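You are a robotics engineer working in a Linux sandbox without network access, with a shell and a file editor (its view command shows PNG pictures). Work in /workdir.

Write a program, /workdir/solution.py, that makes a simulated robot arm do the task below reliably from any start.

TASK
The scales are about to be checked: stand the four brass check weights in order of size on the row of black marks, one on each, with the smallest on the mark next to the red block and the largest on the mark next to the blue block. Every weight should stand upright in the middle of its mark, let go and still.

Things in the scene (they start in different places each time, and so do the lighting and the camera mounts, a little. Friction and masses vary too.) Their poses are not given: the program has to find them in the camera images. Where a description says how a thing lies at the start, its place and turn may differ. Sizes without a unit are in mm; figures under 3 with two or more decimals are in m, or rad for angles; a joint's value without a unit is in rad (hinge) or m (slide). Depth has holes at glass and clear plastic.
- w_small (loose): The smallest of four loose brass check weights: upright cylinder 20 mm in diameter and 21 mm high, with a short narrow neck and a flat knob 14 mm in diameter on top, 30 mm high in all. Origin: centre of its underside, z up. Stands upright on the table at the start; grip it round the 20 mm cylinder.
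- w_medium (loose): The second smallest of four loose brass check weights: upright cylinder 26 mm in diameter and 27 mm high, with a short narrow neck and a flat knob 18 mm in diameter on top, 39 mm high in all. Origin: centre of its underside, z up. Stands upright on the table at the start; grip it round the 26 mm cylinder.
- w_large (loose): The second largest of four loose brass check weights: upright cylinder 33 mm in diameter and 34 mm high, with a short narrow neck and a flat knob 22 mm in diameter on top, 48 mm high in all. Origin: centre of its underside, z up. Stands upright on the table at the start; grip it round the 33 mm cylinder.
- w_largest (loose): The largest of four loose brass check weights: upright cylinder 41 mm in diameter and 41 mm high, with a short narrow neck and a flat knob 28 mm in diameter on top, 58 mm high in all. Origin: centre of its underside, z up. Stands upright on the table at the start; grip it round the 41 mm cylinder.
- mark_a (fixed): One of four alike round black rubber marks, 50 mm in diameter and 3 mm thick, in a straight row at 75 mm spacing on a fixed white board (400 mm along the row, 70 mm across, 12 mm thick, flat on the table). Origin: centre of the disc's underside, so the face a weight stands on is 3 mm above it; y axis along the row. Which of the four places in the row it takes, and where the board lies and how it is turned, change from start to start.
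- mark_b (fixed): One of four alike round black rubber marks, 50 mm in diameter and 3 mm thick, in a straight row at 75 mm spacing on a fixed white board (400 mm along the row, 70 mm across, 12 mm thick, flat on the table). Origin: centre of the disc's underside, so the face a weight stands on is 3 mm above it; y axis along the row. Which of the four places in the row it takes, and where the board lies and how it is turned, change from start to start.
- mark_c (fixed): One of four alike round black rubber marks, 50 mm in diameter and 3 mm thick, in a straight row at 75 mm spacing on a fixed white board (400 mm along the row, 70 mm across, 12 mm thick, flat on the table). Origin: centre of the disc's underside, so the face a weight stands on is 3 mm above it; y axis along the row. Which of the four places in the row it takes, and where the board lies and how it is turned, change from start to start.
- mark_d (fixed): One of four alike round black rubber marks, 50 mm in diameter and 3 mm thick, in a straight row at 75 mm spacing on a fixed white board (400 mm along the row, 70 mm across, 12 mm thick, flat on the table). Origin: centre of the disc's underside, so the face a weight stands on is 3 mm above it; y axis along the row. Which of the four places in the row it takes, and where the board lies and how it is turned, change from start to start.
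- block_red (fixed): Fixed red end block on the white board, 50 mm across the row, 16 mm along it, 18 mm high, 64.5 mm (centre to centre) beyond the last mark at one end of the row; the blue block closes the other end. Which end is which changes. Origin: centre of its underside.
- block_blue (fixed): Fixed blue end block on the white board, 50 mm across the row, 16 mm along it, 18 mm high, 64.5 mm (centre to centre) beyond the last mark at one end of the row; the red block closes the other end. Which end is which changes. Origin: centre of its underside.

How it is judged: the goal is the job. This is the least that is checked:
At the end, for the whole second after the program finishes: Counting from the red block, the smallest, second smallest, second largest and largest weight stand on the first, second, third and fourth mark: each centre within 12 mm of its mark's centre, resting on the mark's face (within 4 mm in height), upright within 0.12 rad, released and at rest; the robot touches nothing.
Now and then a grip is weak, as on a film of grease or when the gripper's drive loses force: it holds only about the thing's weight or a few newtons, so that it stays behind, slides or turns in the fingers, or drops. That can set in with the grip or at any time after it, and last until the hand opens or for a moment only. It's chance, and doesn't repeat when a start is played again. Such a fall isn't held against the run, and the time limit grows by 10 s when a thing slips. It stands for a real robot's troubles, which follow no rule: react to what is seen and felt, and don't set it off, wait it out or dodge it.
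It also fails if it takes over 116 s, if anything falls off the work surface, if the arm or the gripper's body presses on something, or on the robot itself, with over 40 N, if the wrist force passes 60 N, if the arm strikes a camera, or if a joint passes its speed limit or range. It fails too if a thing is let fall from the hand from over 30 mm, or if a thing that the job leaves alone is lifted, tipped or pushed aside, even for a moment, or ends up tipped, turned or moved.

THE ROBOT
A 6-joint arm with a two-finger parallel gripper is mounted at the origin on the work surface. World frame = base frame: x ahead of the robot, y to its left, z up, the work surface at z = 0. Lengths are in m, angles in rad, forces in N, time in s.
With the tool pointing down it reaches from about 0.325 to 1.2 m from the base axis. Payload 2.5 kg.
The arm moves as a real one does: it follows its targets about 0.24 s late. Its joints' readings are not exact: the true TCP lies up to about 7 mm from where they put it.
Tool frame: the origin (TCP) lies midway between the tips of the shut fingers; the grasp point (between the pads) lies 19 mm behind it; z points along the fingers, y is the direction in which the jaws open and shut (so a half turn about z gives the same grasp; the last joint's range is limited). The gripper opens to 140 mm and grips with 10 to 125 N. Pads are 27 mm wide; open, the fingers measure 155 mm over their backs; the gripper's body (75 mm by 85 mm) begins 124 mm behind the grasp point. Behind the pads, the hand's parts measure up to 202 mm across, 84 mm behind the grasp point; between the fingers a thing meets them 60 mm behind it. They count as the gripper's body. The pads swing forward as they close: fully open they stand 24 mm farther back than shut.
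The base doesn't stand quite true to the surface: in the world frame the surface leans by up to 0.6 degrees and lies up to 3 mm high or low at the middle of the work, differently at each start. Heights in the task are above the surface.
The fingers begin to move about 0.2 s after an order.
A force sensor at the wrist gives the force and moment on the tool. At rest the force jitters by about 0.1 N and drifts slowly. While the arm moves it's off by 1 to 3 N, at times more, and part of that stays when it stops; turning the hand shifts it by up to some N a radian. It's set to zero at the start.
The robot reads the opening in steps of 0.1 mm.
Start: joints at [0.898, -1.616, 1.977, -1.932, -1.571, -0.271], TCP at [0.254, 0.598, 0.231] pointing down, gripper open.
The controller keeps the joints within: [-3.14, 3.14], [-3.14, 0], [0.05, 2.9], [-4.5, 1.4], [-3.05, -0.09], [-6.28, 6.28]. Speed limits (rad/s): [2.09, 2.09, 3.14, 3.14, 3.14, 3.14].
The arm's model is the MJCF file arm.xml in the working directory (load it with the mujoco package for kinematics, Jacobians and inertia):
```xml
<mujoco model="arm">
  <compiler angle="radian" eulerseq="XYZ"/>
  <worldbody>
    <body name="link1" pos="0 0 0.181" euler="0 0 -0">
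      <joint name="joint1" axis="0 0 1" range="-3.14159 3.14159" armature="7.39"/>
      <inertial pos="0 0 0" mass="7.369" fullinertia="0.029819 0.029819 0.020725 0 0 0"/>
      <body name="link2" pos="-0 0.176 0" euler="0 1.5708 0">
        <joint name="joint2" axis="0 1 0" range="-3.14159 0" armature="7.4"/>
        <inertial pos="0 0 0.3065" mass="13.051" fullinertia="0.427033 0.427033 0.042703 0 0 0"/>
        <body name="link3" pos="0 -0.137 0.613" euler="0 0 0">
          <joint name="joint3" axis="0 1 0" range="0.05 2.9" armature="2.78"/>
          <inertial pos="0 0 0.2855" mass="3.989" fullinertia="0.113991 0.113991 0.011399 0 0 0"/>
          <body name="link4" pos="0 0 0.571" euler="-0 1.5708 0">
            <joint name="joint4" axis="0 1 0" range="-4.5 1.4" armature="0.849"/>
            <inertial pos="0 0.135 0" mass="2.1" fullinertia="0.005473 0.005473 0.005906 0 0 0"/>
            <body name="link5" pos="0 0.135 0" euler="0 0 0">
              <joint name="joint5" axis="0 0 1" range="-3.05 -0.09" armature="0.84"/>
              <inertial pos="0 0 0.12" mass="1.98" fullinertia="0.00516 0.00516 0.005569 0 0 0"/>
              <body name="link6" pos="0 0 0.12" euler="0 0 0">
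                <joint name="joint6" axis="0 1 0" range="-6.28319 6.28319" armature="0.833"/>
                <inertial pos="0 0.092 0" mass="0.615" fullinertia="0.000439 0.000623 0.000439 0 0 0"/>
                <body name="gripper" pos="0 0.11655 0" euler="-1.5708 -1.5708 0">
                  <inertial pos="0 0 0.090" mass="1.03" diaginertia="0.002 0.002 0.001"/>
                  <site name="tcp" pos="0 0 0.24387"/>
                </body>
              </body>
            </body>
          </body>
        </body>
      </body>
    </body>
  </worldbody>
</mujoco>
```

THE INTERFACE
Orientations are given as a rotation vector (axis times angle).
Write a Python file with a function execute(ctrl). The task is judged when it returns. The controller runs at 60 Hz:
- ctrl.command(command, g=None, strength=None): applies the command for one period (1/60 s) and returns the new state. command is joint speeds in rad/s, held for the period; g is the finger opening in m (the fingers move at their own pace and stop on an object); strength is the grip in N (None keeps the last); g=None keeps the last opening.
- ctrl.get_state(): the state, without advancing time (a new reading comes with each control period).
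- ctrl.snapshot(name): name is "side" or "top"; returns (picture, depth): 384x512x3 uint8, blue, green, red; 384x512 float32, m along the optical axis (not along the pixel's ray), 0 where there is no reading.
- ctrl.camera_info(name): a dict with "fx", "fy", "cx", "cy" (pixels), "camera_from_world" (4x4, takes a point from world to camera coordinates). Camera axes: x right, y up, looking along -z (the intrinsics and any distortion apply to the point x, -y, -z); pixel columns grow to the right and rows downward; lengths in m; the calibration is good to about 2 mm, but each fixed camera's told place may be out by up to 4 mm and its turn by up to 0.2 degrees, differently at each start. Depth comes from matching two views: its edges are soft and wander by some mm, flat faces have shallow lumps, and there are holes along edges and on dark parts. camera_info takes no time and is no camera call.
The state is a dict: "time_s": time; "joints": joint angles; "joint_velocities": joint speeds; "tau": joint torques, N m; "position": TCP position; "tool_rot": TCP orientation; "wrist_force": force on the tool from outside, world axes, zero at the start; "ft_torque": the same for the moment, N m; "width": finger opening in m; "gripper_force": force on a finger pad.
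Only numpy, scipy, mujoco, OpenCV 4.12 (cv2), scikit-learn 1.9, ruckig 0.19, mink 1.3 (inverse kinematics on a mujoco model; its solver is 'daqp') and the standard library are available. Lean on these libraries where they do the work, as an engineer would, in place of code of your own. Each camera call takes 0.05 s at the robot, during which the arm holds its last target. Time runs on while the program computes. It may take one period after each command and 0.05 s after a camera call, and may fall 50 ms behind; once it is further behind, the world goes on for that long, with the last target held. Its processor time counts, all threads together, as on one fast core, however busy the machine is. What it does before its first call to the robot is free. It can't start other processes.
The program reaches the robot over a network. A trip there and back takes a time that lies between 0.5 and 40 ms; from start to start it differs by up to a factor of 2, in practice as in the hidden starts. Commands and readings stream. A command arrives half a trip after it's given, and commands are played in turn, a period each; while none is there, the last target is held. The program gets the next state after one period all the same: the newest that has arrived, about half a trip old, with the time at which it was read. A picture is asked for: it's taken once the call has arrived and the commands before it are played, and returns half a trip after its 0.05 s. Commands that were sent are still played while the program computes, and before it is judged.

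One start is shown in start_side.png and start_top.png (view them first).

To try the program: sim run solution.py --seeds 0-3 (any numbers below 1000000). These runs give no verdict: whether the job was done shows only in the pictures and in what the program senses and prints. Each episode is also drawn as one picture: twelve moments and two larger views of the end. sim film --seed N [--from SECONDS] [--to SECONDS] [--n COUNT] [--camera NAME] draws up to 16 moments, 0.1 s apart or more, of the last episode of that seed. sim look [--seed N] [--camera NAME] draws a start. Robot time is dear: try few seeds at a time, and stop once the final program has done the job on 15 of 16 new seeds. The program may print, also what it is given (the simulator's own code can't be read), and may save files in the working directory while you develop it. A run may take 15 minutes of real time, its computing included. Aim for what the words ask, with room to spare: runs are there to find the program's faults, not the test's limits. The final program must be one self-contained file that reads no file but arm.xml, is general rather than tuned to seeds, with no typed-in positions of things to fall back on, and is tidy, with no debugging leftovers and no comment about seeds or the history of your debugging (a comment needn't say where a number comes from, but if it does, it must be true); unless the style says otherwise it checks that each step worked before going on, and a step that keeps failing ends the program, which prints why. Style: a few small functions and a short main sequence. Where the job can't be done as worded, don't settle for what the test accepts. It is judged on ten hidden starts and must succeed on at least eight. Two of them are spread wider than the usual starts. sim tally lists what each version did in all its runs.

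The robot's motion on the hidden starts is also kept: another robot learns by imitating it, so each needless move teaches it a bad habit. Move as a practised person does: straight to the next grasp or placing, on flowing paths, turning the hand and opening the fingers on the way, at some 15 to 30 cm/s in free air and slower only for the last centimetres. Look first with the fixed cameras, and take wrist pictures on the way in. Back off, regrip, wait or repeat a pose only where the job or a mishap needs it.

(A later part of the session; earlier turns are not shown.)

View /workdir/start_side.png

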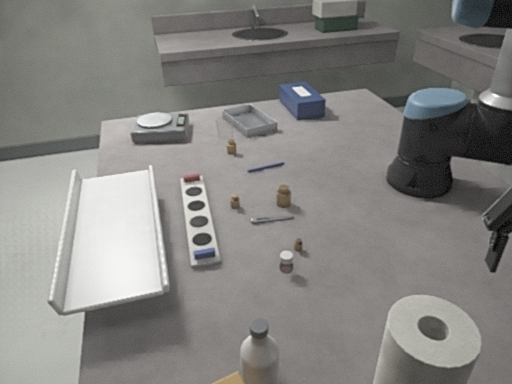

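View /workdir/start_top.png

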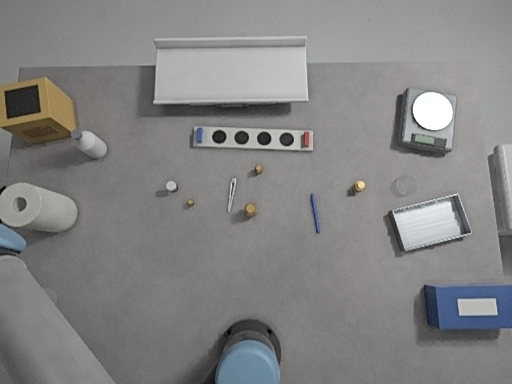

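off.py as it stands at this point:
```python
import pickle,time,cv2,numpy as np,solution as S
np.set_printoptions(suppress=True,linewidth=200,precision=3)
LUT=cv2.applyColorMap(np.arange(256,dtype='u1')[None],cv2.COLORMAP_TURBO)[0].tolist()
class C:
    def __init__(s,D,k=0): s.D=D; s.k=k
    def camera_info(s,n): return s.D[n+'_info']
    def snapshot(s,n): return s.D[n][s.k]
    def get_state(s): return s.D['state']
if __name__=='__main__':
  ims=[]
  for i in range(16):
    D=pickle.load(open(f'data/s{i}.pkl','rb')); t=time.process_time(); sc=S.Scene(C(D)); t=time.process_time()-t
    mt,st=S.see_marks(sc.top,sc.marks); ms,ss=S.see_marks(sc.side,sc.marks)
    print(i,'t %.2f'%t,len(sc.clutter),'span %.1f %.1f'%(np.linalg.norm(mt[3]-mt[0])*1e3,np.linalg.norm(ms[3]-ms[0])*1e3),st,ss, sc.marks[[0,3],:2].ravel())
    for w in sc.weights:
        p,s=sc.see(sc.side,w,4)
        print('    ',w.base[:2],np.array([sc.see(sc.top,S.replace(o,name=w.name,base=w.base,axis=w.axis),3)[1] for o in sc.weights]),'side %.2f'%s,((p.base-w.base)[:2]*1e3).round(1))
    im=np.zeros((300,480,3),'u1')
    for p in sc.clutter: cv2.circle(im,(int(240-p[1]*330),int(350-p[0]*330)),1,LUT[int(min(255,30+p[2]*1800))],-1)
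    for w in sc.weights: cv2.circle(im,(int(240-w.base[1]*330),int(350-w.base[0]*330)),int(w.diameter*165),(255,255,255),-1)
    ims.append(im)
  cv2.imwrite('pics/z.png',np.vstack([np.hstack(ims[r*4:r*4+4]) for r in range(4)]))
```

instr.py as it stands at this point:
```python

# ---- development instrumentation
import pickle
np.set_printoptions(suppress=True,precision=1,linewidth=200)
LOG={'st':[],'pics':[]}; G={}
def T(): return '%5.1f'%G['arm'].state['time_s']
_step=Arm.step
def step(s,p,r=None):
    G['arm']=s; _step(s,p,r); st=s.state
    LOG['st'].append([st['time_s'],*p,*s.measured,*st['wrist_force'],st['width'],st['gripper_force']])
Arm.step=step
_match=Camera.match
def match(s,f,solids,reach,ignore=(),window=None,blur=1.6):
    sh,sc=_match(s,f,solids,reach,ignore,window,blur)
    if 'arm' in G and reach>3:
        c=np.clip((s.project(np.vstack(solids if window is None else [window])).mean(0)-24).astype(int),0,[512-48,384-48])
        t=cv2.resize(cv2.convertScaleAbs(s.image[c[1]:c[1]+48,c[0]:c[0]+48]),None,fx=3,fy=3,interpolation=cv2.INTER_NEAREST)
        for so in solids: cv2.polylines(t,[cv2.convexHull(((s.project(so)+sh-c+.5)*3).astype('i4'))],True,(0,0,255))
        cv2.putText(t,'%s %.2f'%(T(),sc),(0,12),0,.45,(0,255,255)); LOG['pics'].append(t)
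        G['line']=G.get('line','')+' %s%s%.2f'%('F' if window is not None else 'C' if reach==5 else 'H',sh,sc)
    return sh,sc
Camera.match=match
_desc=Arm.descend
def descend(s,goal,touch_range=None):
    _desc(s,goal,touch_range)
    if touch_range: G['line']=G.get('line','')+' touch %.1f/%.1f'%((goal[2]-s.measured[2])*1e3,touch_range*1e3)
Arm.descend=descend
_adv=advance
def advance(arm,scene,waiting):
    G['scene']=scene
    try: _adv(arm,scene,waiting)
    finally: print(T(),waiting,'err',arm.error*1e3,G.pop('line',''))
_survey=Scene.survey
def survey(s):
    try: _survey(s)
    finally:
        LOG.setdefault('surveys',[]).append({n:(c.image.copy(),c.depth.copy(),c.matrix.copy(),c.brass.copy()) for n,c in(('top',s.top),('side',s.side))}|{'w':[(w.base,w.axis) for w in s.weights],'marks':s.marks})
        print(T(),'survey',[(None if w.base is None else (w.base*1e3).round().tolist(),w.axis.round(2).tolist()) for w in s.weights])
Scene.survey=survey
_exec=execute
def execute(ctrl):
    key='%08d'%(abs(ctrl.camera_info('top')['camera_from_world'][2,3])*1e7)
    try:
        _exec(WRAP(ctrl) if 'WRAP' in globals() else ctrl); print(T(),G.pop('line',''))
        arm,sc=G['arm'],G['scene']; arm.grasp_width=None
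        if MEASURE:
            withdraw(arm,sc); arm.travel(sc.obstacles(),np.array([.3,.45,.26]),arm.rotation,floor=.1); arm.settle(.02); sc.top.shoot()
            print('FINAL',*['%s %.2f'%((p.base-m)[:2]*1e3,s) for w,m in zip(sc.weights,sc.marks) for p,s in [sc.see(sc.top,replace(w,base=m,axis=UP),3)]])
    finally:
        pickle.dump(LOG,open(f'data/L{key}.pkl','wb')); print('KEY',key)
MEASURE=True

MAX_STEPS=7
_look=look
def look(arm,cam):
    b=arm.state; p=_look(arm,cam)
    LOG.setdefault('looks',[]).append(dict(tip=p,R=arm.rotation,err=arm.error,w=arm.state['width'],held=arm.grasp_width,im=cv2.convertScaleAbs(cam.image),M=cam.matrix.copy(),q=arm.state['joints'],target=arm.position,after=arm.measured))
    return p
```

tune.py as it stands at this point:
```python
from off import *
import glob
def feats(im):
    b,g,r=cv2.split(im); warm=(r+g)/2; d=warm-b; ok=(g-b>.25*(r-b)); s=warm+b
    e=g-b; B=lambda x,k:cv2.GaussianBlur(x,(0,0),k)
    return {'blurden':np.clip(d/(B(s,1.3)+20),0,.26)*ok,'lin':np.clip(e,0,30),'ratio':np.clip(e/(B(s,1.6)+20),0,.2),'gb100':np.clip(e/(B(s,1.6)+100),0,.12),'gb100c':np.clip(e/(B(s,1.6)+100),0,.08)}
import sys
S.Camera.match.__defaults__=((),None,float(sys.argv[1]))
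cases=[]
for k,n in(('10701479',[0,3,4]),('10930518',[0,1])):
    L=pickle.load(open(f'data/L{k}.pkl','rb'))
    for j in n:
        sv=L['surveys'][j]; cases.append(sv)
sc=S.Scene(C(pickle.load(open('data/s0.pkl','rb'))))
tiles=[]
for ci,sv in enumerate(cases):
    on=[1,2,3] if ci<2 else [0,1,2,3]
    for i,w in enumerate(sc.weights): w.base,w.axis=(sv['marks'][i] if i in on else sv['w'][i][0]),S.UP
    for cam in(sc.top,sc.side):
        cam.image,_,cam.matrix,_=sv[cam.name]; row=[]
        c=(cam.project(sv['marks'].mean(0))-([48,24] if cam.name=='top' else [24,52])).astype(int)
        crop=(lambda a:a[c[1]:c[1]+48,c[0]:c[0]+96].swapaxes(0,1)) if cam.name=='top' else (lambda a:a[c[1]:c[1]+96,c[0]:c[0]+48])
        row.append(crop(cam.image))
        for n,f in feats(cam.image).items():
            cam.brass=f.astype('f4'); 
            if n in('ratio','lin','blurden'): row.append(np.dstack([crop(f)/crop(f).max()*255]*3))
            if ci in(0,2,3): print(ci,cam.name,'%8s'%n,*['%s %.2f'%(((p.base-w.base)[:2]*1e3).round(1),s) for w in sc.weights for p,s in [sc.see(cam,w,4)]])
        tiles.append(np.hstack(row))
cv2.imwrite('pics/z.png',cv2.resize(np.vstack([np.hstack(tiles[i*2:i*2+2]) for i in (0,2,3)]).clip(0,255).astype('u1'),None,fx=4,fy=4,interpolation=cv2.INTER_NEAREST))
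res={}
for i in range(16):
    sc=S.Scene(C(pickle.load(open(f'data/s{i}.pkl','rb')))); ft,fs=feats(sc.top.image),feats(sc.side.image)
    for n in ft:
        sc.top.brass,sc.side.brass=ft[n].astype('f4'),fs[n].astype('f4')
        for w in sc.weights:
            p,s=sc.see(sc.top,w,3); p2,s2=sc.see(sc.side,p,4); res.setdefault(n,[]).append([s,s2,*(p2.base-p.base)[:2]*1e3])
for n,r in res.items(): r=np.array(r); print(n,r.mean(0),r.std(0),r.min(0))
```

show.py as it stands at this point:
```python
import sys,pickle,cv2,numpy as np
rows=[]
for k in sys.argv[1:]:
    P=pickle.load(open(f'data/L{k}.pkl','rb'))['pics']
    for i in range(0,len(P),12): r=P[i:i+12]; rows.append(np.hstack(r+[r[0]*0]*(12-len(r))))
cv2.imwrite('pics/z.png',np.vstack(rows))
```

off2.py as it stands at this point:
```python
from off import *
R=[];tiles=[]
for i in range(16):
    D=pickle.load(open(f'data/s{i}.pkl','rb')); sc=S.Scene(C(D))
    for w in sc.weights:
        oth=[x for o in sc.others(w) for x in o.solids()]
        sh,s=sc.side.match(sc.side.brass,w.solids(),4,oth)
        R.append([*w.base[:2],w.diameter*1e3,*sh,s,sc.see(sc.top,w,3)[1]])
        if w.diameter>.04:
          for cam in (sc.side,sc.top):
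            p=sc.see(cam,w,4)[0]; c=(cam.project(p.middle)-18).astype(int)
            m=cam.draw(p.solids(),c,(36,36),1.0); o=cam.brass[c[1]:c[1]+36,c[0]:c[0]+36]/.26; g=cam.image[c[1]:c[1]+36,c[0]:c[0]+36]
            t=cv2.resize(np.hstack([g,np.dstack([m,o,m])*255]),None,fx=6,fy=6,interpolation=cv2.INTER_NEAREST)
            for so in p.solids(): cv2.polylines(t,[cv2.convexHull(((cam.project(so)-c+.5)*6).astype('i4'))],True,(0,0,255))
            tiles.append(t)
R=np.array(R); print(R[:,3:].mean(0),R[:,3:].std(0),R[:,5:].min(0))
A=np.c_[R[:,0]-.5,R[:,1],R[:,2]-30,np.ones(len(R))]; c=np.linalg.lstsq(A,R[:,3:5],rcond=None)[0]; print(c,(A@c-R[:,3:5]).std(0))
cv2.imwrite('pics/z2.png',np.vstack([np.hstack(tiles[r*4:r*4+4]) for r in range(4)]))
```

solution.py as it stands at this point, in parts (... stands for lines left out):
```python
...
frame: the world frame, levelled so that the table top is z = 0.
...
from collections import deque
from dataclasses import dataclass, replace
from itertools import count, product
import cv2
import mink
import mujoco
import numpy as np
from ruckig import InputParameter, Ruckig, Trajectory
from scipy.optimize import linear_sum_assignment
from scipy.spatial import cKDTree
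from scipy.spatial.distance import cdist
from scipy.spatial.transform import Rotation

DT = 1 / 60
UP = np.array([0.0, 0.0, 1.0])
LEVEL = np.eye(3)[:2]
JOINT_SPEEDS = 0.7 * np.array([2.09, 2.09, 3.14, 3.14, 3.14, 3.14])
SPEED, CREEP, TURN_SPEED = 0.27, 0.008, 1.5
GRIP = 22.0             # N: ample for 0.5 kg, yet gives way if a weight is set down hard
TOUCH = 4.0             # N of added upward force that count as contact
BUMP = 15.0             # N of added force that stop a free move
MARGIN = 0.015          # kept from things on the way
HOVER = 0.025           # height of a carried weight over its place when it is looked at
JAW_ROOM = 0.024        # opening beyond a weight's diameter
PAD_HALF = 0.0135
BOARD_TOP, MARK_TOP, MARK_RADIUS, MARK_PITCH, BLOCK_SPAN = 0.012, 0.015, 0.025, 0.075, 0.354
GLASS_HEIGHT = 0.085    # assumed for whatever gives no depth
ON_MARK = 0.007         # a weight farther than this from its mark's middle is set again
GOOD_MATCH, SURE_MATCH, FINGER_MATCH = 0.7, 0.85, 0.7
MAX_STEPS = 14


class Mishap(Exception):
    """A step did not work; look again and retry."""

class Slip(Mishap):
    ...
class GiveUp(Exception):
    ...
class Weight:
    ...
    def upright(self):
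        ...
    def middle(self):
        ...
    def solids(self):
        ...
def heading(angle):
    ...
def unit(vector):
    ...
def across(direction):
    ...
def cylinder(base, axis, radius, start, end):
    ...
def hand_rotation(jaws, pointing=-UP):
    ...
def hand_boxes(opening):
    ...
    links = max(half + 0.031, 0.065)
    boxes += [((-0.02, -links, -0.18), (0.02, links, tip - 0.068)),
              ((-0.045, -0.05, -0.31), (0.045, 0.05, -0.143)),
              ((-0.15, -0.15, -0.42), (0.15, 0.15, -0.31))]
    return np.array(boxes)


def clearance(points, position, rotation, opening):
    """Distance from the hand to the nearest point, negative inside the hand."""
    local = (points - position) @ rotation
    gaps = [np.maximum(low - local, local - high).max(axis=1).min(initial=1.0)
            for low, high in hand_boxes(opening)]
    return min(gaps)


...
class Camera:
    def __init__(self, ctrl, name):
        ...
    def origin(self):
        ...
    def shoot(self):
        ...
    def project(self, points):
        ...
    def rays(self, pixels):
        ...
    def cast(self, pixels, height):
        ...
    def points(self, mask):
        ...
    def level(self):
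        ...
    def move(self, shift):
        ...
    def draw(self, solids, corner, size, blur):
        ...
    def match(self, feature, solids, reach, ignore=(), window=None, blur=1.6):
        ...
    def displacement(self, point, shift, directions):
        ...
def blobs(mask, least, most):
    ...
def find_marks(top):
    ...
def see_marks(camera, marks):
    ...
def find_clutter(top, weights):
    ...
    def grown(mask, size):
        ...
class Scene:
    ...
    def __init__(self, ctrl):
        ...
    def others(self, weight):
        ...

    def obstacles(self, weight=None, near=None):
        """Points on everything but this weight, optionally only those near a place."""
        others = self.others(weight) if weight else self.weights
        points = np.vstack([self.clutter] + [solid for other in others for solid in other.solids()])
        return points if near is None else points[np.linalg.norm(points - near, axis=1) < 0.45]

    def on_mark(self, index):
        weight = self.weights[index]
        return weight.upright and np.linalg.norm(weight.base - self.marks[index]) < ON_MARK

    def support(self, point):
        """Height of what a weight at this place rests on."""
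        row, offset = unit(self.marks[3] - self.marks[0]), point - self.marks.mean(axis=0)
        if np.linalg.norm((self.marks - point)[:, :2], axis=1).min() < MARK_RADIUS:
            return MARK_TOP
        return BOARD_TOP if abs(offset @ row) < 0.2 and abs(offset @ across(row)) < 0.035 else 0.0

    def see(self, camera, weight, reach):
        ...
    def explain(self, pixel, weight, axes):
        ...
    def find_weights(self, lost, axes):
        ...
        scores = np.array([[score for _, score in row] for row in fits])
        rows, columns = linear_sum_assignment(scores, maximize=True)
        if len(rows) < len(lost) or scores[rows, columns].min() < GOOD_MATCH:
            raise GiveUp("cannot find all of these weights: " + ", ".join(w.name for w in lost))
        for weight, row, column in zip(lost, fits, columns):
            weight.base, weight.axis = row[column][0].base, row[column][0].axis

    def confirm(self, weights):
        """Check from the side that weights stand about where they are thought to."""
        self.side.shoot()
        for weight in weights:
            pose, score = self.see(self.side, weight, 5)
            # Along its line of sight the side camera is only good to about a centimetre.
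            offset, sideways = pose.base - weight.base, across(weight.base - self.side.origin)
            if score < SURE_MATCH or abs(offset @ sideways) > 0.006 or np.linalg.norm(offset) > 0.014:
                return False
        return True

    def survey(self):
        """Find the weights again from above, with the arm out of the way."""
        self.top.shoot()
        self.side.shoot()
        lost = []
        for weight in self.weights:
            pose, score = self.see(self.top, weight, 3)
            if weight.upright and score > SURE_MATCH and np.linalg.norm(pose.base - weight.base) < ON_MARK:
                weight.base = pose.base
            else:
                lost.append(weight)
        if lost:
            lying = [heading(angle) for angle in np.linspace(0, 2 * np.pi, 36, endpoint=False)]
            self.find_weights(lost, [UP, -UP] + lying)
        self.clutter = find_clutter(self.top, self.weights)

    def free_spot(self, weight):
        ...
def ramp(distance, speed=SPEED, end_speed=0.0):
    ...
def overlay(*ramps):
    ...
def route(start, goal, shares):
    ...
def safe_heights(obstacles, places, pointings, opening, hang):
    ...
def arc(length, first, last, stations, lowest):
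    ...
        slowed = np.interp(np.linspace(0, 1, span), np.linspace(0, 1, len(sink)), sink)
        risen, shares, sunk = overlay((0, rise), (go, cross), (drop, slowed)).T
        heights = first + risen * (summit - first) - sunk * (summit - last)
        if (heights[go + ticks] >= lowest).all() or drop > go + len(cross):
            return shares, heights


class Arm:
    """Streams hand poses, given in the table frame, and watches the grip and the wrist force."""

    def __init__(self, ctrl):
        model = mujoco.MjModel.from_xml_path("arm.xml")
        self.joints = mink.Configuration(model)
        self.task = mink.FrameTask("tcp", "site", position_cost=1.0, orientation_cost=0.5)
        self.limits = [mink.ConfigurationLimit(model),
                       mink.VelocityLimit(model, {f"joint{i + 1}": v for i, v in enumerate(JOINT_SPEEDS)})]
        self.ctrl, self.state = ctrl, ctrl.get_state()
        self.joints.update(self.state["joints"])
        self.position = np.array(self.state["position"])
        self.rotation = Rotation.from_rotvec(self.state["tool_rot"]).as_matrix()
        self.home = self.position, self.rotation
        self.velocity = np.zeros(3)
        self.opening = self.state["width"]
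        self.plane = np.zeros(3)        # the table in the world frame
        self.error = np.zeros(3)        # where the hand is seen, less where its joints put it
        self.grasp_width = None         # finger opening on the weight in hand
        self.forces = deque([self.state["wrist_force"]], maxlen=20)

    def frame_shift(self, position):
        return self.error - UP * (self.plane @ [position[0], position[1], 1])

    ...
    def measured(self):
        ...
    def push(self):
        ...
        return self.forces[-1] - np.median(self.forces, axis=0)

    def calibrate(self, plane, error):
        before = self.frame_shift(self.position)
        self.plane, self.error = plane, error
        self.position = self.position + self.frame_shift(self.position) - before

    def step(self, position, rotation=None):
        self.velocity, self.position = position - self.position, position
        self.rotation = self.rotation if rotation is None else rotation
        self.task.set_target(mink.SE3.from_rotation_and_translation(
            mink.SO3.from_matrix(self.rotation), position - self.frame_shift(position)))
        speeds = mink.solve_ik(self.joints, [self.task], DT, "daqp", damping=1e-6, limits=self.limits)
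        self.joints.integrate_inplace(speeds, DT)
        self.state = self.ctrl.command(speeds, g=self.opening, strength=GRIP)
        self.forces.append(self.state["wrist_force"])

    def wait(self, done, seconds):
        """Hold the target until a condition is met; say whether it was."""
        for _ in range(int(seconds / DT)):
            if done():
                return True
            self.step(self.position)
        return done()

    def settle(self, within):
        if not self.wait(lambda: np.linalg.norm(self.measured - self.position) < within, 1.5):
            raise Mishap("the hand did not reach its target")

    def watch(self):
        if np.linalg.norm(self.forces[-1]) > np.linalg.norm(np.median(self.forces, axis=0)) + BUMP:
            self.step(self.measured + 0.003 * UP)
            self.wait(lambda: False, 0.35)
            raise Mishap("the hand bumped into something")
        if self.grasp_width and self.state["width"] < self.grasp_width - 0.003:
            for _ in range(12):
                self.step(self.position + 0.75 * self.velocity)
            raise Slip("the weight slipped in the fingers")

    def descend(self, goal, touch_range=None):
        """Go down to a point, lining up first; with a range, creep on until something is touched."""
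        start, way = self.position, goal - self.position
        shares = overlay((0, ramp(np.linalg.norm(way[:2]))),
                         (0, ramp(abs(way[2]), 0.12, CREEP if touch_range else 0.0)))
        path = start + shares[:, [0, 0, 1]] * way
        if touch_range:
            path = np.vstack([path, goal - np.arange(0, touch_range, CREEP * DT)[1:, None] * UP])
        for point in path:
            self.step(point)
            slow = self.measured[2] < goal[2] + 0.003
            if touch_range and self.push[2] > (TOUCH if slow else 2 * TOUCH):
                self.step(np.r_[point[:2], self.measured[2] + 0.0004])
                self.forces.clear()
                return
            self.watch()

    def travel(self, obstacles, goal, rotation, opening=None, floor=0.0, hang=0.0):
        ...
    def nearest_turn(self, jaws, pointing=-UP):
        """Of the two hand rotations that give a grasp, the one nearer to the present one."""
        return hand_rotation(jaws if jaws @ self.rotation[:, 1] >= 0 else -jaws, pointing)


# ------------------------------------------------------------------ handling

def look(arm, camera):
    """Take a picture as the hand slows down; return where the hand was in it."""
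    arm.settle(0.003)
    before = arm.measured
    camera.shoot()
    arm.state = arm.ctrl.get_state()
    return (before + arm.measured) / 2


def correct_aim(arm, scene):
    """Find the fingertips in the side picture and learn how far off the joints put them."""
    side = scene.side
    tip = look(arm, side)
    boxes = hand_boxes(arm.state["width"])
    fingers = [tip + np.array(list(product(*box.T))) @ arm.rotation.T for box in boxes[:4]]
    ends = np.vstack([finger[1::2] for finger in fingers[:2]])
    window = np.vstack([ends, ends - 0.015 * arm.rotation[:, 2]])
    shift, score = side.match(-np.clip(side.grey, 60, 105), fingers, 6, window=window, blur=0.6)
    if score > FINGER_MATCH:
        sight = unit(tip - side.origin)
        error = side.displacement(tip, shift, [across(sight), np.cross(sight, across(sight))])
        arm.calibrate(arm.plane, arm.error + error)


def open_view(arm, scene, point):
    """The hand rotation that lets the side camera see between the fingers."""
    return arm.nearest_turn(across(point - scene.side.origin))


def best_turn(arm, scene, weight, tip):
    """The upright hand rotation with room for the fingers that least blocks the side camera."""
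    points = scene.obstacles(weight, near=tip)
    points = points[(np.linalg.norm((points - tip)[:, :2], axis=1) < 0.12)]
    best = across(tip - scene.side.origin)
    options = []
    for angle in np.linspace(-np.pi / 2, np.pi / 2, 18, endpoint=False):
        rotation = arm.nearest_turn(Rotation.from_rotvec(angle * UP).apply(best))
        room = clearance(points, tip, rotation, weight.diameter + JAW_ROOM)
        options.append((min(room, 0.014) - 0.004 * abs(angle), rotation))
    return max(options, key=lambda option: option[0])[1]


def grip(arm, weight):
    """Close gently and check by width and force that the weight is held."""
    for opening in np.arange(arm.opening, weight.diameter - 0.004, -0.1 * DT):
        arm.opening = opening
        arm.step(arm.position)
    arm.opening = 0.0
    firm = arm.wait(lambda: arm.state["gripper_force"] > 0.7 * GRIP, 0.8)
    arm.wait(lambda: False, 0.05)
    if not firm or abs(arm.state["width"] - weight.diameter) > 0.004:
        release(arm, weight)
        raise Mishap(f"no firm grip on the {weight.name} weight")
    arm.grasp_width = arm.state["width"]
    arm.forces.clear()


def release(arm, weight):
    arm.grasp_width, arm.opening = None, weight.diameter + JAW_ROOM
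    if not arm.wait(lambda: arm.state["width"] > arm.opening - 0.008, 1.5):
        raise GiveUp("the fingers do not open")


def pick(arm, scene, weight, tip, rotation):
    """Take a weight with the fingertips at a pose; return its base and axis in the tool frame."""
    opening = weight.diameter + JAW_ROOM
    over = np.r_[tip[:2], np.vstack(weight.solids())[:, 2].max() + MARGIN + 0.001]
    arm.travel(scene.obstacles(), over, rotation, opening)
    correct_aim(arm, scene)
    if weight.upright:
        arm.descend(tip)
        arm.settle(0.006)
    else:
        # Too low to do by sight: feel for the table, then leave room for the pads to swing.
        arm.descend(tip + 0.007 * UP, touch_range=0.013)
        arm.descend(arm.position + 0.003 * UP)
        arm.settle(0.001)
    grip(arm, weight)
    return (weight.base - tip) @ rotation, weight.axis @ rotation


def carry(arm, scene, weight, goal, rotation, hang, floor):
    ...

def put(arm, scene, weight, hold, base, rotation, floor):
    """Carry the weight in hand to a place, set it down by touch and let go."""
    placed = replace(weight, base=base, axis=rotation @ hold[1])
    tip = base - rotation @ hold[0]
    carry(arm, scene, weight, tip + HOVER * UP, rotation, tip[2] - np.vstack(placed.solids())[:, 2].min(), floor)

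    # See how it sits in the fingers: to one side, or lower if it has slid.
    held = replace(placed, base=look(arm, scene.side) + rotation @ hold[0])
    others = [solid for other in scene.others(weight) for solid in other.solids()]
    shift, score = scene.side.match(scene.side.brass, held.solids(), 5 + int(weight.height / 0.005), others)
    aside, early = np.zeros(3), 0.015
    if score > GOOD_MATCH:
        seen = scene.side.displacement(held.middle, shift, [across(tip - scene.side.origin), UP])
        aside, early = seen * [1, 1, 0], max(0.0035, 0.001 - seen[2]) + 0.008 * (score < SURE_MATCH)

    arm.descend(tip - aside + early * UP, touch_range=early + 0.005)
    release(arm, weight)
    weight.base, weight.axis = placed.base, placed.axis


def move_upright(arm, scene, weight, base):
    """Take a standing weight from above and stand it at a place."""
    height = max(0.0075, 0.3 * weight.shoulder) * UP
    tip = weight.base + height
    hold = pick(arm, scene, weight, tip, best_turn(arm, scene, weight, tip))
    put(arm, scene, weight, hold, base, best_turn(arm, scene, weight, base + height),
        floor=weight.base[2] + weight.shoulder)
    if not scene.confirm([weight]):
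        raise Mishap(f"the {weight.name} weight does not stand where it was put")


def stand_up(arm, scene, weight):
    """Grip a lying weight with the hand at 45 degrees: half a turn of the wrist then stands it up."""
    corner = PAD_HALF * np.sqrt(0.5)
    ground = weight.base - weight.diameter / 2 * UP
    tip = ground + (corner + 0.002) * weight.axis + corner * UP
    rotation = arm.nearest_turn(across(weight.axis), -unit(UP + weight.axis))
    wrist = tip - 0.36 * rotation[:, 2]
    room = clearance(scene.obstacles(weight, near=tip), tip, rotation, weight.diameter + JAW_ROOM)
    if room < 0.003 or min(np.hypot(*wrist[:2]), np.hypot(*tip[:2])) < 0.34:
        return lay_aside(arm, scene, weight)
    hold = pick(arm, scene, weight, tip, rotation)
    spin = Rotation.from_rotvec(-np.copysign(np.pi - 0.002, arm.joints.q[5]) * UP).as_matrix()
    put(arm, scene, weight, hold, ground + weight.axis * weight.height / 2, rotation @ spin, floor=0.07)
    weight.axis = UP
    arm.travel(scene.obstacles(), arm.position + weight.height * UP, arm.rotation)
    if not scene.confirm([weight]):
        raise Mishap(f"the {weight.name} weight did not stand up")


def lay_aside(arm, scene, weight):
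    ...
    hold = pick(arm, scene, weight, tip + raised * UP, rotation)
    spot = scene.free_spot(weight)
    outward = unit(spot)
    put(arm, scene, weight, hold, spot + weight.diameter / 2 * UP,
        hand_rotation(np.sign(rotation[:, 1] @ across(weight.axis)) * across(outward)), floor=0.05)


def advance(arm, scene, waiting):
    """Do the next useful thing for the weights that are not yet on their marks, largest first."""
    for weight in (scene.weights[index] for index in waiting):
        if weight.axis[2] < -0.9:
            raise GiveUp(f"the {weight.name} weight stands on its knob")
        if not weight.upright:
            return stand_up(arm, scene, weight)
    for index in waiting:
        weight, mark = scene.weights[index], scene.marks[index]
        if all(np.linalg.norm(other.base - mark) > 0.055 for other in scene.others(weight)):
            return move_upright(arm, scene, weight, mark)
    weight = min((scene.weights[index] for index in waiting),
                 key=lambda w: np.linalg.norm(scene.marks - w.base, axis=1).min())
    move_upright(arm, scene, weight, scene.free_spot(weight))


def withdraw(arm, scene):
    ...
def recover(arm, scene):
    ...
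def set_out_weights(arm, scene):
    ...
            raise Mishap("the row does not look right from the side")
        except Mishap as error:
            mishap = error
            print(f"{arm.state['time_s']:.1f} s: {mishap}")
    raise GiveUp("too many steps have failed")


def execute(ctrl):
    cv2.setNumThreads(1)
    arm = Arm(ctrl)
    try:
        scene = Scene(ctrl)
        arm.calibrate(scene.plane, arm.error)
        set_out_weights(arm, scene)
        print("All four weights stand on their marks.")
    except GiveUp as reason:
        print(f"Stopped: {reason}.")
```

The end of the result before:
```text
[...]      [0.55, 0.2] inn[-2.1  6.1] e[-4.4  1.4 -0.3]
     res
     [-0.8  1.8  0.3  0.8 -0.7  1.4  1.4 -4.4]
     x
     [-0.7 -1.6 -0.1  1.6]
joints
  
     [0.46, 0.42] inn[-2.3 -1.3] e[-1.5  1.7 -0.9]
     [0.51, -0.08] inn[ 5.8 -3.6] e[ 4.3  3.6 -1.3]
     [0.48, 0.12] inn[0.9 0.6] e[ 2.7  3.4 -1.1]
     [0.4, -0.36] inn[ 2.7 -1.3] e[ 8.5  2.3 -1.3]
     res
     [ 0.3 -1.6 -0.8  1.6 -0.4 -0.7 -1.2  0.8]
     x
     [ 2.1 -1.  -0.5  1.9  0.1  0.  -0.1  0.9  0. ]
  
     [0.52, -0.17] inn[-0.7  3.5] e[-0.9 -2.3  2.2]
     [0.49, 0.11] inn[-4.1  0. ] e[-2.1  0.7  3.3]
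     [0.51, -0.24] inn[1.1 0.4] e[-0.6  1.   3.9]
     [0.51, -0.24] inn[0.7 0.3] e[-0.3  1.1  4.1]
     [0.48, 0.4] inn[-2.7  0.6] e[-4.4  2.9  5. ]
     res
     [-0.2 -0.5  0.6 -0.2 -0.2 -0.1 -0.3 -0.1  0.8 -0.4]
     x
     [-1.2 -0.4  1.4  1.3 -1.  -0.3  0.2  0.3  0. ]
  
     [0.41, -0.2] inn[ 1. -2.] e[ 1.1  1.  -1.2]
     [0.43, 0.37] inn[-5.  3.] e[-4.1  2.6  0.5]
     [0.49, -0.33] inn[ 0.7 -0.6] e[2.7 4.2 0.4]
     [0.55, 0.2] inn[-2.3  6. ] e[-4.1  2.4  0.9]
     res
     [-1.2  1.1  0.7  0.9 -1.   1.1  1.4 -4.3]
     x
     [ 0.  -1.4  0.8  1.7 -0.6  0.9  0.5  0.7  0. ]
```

```bash
cd /workdir; python - <<'E'
s=open('solution.py').read()
def rep(a,b,n=1):
    global s
    assert s.count(a)>=1,a
    s=s.replace(a,b)
def between(a,b,new):
    global s
    i=s.index(a); j=s.index(b,i); s=s[:i]+new+s[j:]
rep("GRIP = 22.0 ","GRIP = 16.0 ")
rep("HOVER = 0.025           # height of a carried weight over its place when it is looked at\n","")
rep("0.7, 0.85, 0.7","0.7, 0.88, 0.55")
rep('''        self.error = np.zeros(3)        # where the hand is seen, less where its joints put it
''','''        self.error = np.zeros(4)        # shift and turn about the base from told to seen hand positions
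        self.doubt = np.diag([0.003, 0.003, 0.003, 0.008]) ** 2
''')
rep('''        self.forces = deque''','''        self.unsteady = False           # the grip has faltered since it was taken
        self.forces = deque''')
rep("        return self.error - UP * (self.plane @ [position[0], position[1], 1])","        return error_model(position) @ self.error - UP * (self.plane @ [position[0], position[1], 1])")
rep('''    def step(self, position''','''    def learn(self, point, miss, directions, noise):
        """Kalman update of the hand's error from a miss that was seen along some directions."""
        sensing = directions @ error_model(point)
        gain = self.doubt @ sensing.T @ np.linalg.inv(sensing @ self.doubt @ sensing.T + np.diag(noise) ** 2)
        self.doubt = self.doubt - gain @ sensing @ self.doubt
        self.calibrate(self.plane, self.error + gain @ directions @ miss)

    def step(self, position''')
rep("class Arm:",'''def error_model(point):
    """How a shift, and a turn about the base, move a point."""
    return np.array([[1, 0, 0, -point[1]], [0, 1, 0, point[0]], [0, 0, 1, 0]])


class Arm:''')
between('        if self.grasp_width and self.state["width"] <','    def descend','''        if not self.grasp_width:
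            return
        closed_by = self.grasp_width - self.state["width"]
        self.unsteady |= abs(closed_by) > 0.0006 or self.state["gripper_force"] < 0.7 * GRIP
        if closed_by > 0.003:
            # Brake, and keep the closing fingers from coming down on the weight.
            self.step(np.r_[self.position[:2], max(self.position[2], self.measured[2])] + 0.0, None)
            raise Slip("the weight slipped in the fingers")

''')
rep('''            self.step(np.r_[self.position[:2], max(self.position[2], self.measured[2])] + 0.0, None)
''','''            glide, rise = self.velocity * [1, 1, 0], max(self.measured[2] - self.position[2], 0)
            for tick in range(12):
                self.step(self.position + glide * 0.8 ** tick + rise / 4 * (tick < 4) * UP)
''')
between("    def confirm(self","    def survey",'''    def stands(self, weight):
        """Whether the last side picture shows the weight standing about where it is thought to."""
        pose, score = self.see(self.side, weight, 5)
        offset, sideways = pose.base - weight.base, across(weight.base - self.side.origin)
        # Along its line of sight the side camera is only good to about a centimetre.
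        return score > SURE_MATCH and abs(offset @ sideways) < 0.006 and np.linalg.norm(offset) < 0.014

    def hides(self, solids, weight):
        """Whether solids cover part of a weight in the side camera's view."""
        pixels = self.side.project(np.vstack(weight.solids()))
        corner, size = pixels.min(axis=0), np.ptp(pixels, axis=0).astype(int) + 1
        return self.side.draw(solids, corner, size, 0.5).mean() > 0.1

''')
rep("def clearance(",'''def hand_solids(position, rotation, opening):
    return [position + np.array(list(product(*box.T))) @ rotation.T for box in hand_boxes(opening)]


def clearance(''')
between('    boxes = hand_boxes(arm.state["width"])','def best_turn','''    fingers = hand_solids(tip, arm.rotation, arm.state["width"] + 0.0015)[:4]
    ends = np.vstack([finger[1::2] for finger in fingers[:2]])
    window = np.vstack([ends, ends - 0.015 * arm.rotation[:, 2]])
    dark = -np.clip(side.image.max(axis=2), 55, 100)
    shift, score = side.match(dark, fingers, 6, window=window, blur=0.6)
    if score > FINGER_MATCH:
        sight = unit(tip - side.origin)
        directions = np.array([across(sight), np.cross(sight, across(sight))])
        arm.learn(tip, side.displacement(tip, shift, directions), directions, [0.001, 0.002])


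def all_stand(arm, scene, weight):
    """Whether the side camera finds this weight, and every other not behind the hand, in place."""
    hand = hand_solids(look(arm, scene.side, 0.01), arm.rotation, arm.state["width"])[:-1]
    visible = [other for other in scene.others(weight) if other.upright and not scene.hides(hand, other)]
    return all(scene.stands(each) for each in [weight] + visible)


''')
between("def look(arm","    before = arm.measured",'''def look(arm, camera, within=0.003):
    """Take a picture as the hand slows down; return where the hand was in it."""
    arm.settle(within)
''')
between("def grip(arm","def release",'''def grip(arm, weight):
    """Close gently and check by width and force that the weight is held."""
    for _ in range(2):
        for opening in np.arange(arm.opening, weight.diameter - 0.004, -0.1 * DT):
            arm.opening = opening
            arm.step(arm.position)
        arm.opening = 0.0
        firm = arm.wait(lambda: arm.state["gripper_force"] > 0.7 * GRIP, 0.6)
        arm.pause(0.05)
        if firm and abs(arm.state["width"] - weight.diameter) < 0.004:
            arm.grasp_width, arm.unsteady = arm.state["width"], False
            arm.forces.clear()
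            return
        release(arm, weight.diameter)
    raise Mishap(f"no firm grip on the {weight.name} weight")


''')
rep("def release(arm, weight):\n    arm.grasp_width, arm.opening = None, weight.diameter + JAW_ROOM","def release(arm, width):\n    arm.grasp_width, arm.opening = None, width + JAW_ROOM")
rep("release(arm, weight)\n","release(arm, weight.diameter)\n")
rep("self.wait(lambda: False, 0.35)","self.pause(0.35)")
rep("    def settle(self","    def pause(self, seconds):\n        self.wait(lambda: False, seconds)\n\n    def settle(self")
rep('''    correct_aim(arm, scene)
    if weight''','''    if not arm.wait(lambda: abs(arm.state["width"] - opening) < 0.001, 1.5):
        raise GiveUp("the fingers do not reach their opening")
    correct_aim(arm, scene)
    if weight''')
rep("touch_range=0.013","touch_range=0.016")
between("    carry(arm, scene, weight, tip + HOVER","    # See how it sits",'''    hang = tip[2] - np.vstack(placed.solids())[:, 2].min()
    # Stop as high as the weight could have slid down between the pads.
    carry(arm, scene, weight, tip + max(weight.shoulder - hang + 0.001, 0.014) * UP, rotation, hang, floor)

''')
between("    aside, early = np.zeros","    release(arm, weight.diam",'''    seen = np.zeros(3)
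    if score > GOOD_MATCH:
        seen = scene.side.displacement(held.middle, shift, [across(tip - scene.side.origin), UP])
    early = max(0.004, 0.001 - seen[2]) + 0.009 * (arm.unsteady or score < SURE_MATCH)
    early = min(early, arm.position[2] - tip[2] - 0.001)

    arm.descend(tip - seen * [1, 1, 0] + early * UP, touch_range=early + 0.005)
''')
rep("    if not scene.confirm([weight]):\n        raise Mishap(f\"the {weight.name} weight does","    if not all_stand(arm, scene, weight):\n        raise Mishap(f\"the {weight.name} weight does")
rep("    if not scene.confirm([weight]):","    if not all_stand(arm, scene, weight):")
between("def advance(","def execute",'''def next_job(scene):
    """The weight to move next, largest first, and where to stand it; None when all are done."""
    waiting = [(weight, mark) for weight, mark in zip(scene.weights, scene.marks)
               if not weight.upright or np.linalg.norm(weight.base - mark) > ON_MARK][::-1]
    for weight, mark in sorted(waiting, key=lambda job: job[0].upright):
        if all(np.linalg.norm(other.middle[:2] - mark[:2]) > 0.05 for other in scene.others(weight)):
            return weight, mark
    if waiting:     # each is in another's way
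        weight = min((weight for weight, _ in waiting),
                     key=lambda w: np.linalg.norm(scene.marks - w.base, axis=1).min())
        return weight, scene.free_spot(weight)
    return None


def withdraw(arm, scene):
    """Lift the empty hand straight up, clear of the weights."""
    arm.travel(scene.obstacles(), np.r_[arm.position[:2], max(arm.position[2], 0.095)], arm.rotation)


def regain(arm, scene, weight):
    """Free the hand; unless the weight stands where it was, move out of view and survey the table."""
    if arm.grasp_width and not arm.wait(lambda: arm.state["width"] < 0.004, 0.3):
        arm.grasp_width = None
        arm.descend(arm.position - 0.001 * UP, touch_range=max(arm.position[2] - 0.004, 0.001))
        release(arm, max(arm.state["width"], weight.diameter))
    arm.grasp_width = None
    withdraw(arm, scene)
    if not (weight.upright and all_stand(arm, scene, weight)):
        arm.travel(scene.obstacles(), *arm.home, floor=0.095)
        arm.settle(0.01)
        scene.survey()


def set_out_weights(arm, scene):
    weight, troubled = None, False
    for _ in range(MAX_STEPS):
        try:
            job = next_job(scene)
            if troubled or not job:
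                regain(arm, scene, weight)
                job, troubled = next_job(scene), False
            if not job:
                return
            weight, place = job
            if weight.upright:
                move_upright(arm, scene, weight, place)
            else:
                stand_up(arm, scene, weight)
        except Mishap as mishap:
            troubled = True
            print(f"{arm.state['time_s']:.1f} s: {mishap}")
    raise GiveUp("too many steps have failed")


''')
rep('''    corner = PAD_HALF * np''','''    if weight.axis[2] < -0.9:
        raise GiveUp(f"the {weight.name} weight stands on its knob")
    corner = PAD_HALF * np''')
between("    def on_mark","    def support","")
open('solution.py','w').write(s)

s=open('instr.py').read()
between("_adv=advance","_survey=",'''def logged(f):
    def g(arm,scene,w,*a):
        G['scene']=scene
        try: f(arm,scene,w,*a)
        finally: print(T(),f.__name__,'%.0f'%(w.diameter*1e3),'err',arm.error*1e3,'UNSTEADY'*arm.unsteady,G.pop('line',''))
    return g
move_upright=logged(move_upright); stand_up=logged(stand_up)
_st=Scene.stands
def stands(s,w):
    G['C']=1; r=_st(s,w); G['C']=0; return r
Scene.stands=stands
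''')
rep("'C' if reach==5","'C' if G.get('C')")
rep("def look(arm,cam):\n    b=arm.state; p=_look(arm,cam)","def look(arm,cam,within=.003):\n    p=_look(arm,cam,within)")
rep("MAX_STEPS=7\n","")
open('instr.py','w').write(s)
E
cat > drop.py <<'E'

class WRAP:
    """opens the fingers for a moment in the middle of chosen carries"""
    def __init__(s,c):
        s.c=c; s.rng=np.random.default_rng(int(abs(c.camera_info('top')['camera_from_world'][2,3])*1e7)); s.n=0; s.done=set(); s.t=0; s.when=None
    def __getattr__(s,k): return getattr(s.c,k)
    def command(s,v,g=None,strength=None):
        a=G['arm']
        if a.grasp_width:
            k=int(np.argmin(abs(np.array([20,26,33,41])-a.grasp_width*1e3-1)))
            if s.when is None: s.when=int(s.rng.uniform(*WHEN)); s.n=0
            s.n+=1
            if s.n==s.when and k in DROP and k not in s.done: s.done.add(k); s.t=10; s.w=a.grasp_width; print(T(),'DROP',k,a.measured*1e3)
        else: s.when=None
        if s.t: s.t-=1; g=s.w+.004
        return s.c.command(v,g=g,strength=strength)
DROP={0,1,2,3}; WHEN=(25,75)
E
cat > showsv.py <<'E'
from off import *
import sys
sc=S.Scene(C(pickle.load(open('data/s0.pkl','rb')))); T=[]
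for k in sys.argv[1:]:
    for j,sv in enumerate(pickle.load(open(f'data/L{k}.pkl','rb')).get('surveys',[])):
        for w,(b,a),m in zip(sc.weights,sv['w'],sv['marks']):
            if b is None or (a[2]>.9 and (np.linalg.norm(b-m)<.007 or j==0 and 0)): continue
            if a[2]>.9 and j and np.linalg.norm(prev[sc.weights.index(w)][0]-b)<.004 if j and prev[[x.name for x in sc.weights].index(w.name)][0] is not None and False else False: continue
            w.base,w.axis=b,a; t=[]
            for cam in(sc.top,sc.side):
                im,_,cam.matrix,_=sv[cam.name]; c=np.clip(cam.project(w.middle)-16,0,[480,352]).astype(int)
                x=cv2.resize(cv2.convertScaleAbs(im[c[1]:c[1]+32,c[0]:c[0]+32],alpha=1.3),None,fx=5,fy=5,interpolation=cv2.INTER_CUBIC)
                p=((cam.project(np.array([w.base,w.base+a*w.height]))-c+.5)*5).astype(int); cv2.arrowedLine(x,tuple(p[0].tolist()),tuple(p[1].tolist()),(0,0,255)); t.append(x)
            t=np.hstack(t); cv2.putText(t,f'{k[-3:]}/{j} {w.diameter*1e3:.0f} z{a[2]:.0f}',(0,12),0,.45,(0,255,255))
            if a[2]<.9: T.append(t)
T+=[T[0]*0]*(-len(T)%5)
cv2.imwrite('pics/z2.png',np.vstack([np.hstack(T[i:i+5]) for i in range(0,len(T),5)]))
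E
cat solution.py instr.py drop.py > dev.py; timeout 900 sim run dev.py --seeds 5-6 | tee out.txt; K=$(awk '/KEY/{print $2}' out.txt); python show.py $K; python showsv.py $K
```

View /workdir/pics/z.png

```text
seed 5: stopped at 5.11 s: the force at the wrist passed 60 N (5.11 s, 0.12 s of it while the program computed)
  peaks (forces smoothed over 0.04 s; joint_speed as a share of its limit): {'wrist_N': 69.29, 'joint_speed': 0.24}
  printed:
      4.7 DROP 3 [485.3 252.5  66.5]
      5.1 move_upright 41 err [-2.8 -0.4  1.9  5.4] UNSTEADY  F[ 2.7 -1.1]0.85
    KEY 10836986
seed 6: stopped at 133.57 s: the program stopped with an error, or used up its computing time (133.57 s, 4.01 s of it while the program computed)
  peaks (forces smoothed over 0.04 s; joint_speed as a share of its limit): {'wrist_N': 24.57, 'joint_speed': 0.52}
  printed:
    Traceback (most recent call last):
      File "/workdir/dev.py", line 879, in execute
        pickle.dump(LOG,open(f'data/L{key}.pkl','wb')); print('KEY',key)
        ~~~~~~~~~~~^^^^^^^^^^^^^^^^^^^^^^^^^^^^^^^^^^^
    OSError: [Errno 27] File too large
      7.1 DROP 3 [ 543.2 -260.1   66.1]
      7.7 move_upright 41 err [-0.7 -0.6  1.6 -3.8] UNSTEADY  F[ 0.4 -1.1]0.79
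    7.7 s: the largest weight slipped out of the fingers
     12.0 survey [([480.0, 183.0, -0.0], [0.0, 0.0, 1.0]), ([492.0, 318.0, 0.0], [0.0, 0.0, 1.0]), ([436.0, 21.0, 0.0], [0.0, 0.0, 1.0]), ([539.0, -15.0, 20.0], [0.94, 0.34, 0.0])]
     20.4 stand_up 41 err [-0.6  0.3  0.9 -2.9] UNSTEADY  C[0. 0.]0.00 F[0.  1.2]0.77 touch 12.6/16.0
    20.4 s: the largest weight slipped out of the fingers
     23.9 survey [([480.0, 183.0, -0.0], [0.0, 0.0, 1.0]), ([492.0, 318.0, 0.0], [0.0, 0.0, 1.0]), ([436.0, 21.0, 0.0], [0.0, 0.0, 1.0]), ([535.0, -8.0, 20.0], [0.94, 0.34, 0.0])]
     38.5 stand_up 41 err [-0.7  0.7  0.7 -1.9]   F[0.2 0.8]0.77 touch 12.9/16.0 H[1.8 0.7]0.75 touch 13.3/18.0 C[-0.1  2.8]0.93 C[ 0.2 -0.5]0.97 C[ 0.2 -0.8]0.98 C[ 0.6 -0. ]0.97
     45.4 move_upright 41 err [-1.5  0.1  1.4  0.6]   F[ 1.2 -0.5]0.85 H[1.  2.2]0.97 touch 8.4/13.5 C[0.  2.4]0.93 C[ 0.3 -0.6]0.97 C[ 0.2 -0.7]0.97 C[ 0.5 -0. ]0.97
     49.4 DROP 2 [437.   20.5  22.1]
     50.1 move_upright 33 err [-1.6  1.2  2.8  2.8] UNSTEADY  F[ 1.1 -0.4]0.78
    50.1 s: the second largest weight slipped out of the fingers
     54.0 survey [([480.0, 183.0, -0.0], [0.0, 0.0, 1.0]), ([492.0, 318.0, 0.0], [0.0, 0.0, 1.0]), ([477.0, 11.0, 0.0], [0.0, 0.0, 1.0]), ([674.0, -106.0, 15.0], [0.0, 0.0, 1.0])]
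     63.4 move_upright 41 err [-2.1  0.5  2.1  2.2]   C[0. 0.]0.00 F[0.5 0. ]0.77 H[0.6 0.1]0.96 touch 3.8/9.0 C[0.  1.3]0.93 C[ 0.4 -0.4]0.98 C[ 0.2 -0.6]0.98 C[ 0.7 -0.1]0.97
     70.2 move_upright 33 err [-2.2  0.7  2.9  3.4]   F[ 0.8 -0.7]0.80 H[ 0.3 -1. ]0.96 touch 4.3/9.0 C[0.2 0.7]0.97 C[ 0.3 -0.4]0.98 C[ 0.2 -0.6]0.98
     74.5 DROP 1 [492.2 317.2  15.5]
     75.2 move_upright 26 err [-2.2  0.6  3.9  6.8] UNSTEADY  F[ 1.4 -0.1]0.86
    75.2 s: the second smallest weight slipped out of the fingers
     78.4 survey [([480.0, 183.0, -0.0], [0.0, 0.0, 1.0]), ([502.0, 297.0, 0.0], [0.0, 0.0, 1.0]), ([674.0, -39.0, 15.0], [0.0, 0.0, 1.0]), ([673.0, -113.0, 15.0], [0.0, 0.0, 1.0])]
     86.5 move_upright 26 err [-2.3  0.   4.2  8.2]   C[0. 0.]0.00 F[ 0.8 -0.9]0.84 H[ 0.5 -0.3]0.99 touch 4.7/9.0 C[-0.1  1.3]0.97 C[ 0.3 -0.5]0.97
     90.7 DROP 0 [570.3 151.4  51.4]
     91.7 move_upright 20 err [-2.3  0.2  4.4  8.5] UNSTEADY  F[0.4 0.3]0.72 H[0. 0.]0.00
    91.7 s: the weight slipped in the fingers
     95.5 survey [([627.0, 119.0, 10.0], [-0.98, 0.17, 0.0]), ([677.0, 37.0, 15.0], [0.0, 0.0, 1.0]), ([674.0, -39.0, 15.0], [0.0, 0.0, 1.0]), ([672.0, -113.0, 15.0], [0.0, 0.0, 1.0])]
    102.3 stand_up 20 err [-2.1  0.6  4.2  8.5] UNSTEADY  C[0. 0.]0.00 F[-0.1  1.8]0.89 touch 5.7/16.0
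    102.3 s: the smallest weight slipped out of the fingers
    105.7 survey [([628.0, 120.0, 10.0], [-0.98, 0.17, 0.0]), ([677.0, 37.0, 15.0], [0.0, 0.0, 1.0]), ([674.0, -39.0, 15.0], [0.0, 0.0, 1.0]), ([673.0, -112.0, 15.0], [0.0, 0.0, 1.0])]
    118.6 stand_up 20 err [-2.   0.9  4.1  8.6]   F[-0.1  1.6]0.89 touch 5.8/16.0 H[-1.  -1.8]0.87 touch 12.4/18.0 C[-0.9  1.2]0.91 C[0.1 1. ]0.98 C[0.7 4. ]0.97
    118.6 s: the smallest weight did not stand up
    122.2 survey [([615.0, 124.0, 0.0], [0.0, 0.0, 1.0]), ([677.0, 37.0, 15.0], [0.0, 0.0, 1.0]), ([674.0, -39.0, 15.0], [0.0, 0.0, 1.0]), ([673.0, -113.0, 15.0], [0.0, 0.0, 1.0])]
    130.1 move_upright 20 err [-2.3  0.1  3.8  9.1]   C[-0.2 -0.2]0.98 C[0.1 1.1]0.98 C[0.7 4. ]0.97 F[ 0.9 -0.4]0.86 H[0.5 0.9]0.99 touch 4.0/9.0 C[-0.   1.1]0.97
    All four weights stand on their marks.
    131.0  C[-0.   0.9]0.98 C[0.  1.2]0.97
    FINAL [1.7 0.9] 0.99 [0.2 0.4] 0.99 [ 0.3 -0.2] 0.99 [2.3 0.7] 0.98
seed 5 drawn, picture: /workdir/pics/film_25_5.png
seed 6 drawn, picture: /workdir/pics/film_25_6.png
2 run
Traceback (most recent call last):
  File "/workdir/show.py", line 4, in <module>
    P=pickle.load(open(f'data/L{k}.pkl','rb'))['pics']
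                  ~~~~^^^^^^^^^^^^^^^^^^^^^^^
FileNotFoundError: [Errno 2] No such file or directory: "data/Lprint('KEY',key).pkl"
Traceback (most recent call last):
  File "/workdir/showsv.py", line 5, in <module>
    for j,sv in enumerate(pickle.load(open(f'data/L{k}.pkl','rb')).get('surveys',[])):
                                      ~~~~^^^^^^^^^^^^^^^^^^^^^^^
FileNotFoundError: [Errno 2] No such file or directory: "data/Lprint('KEY',key).pkl"
```

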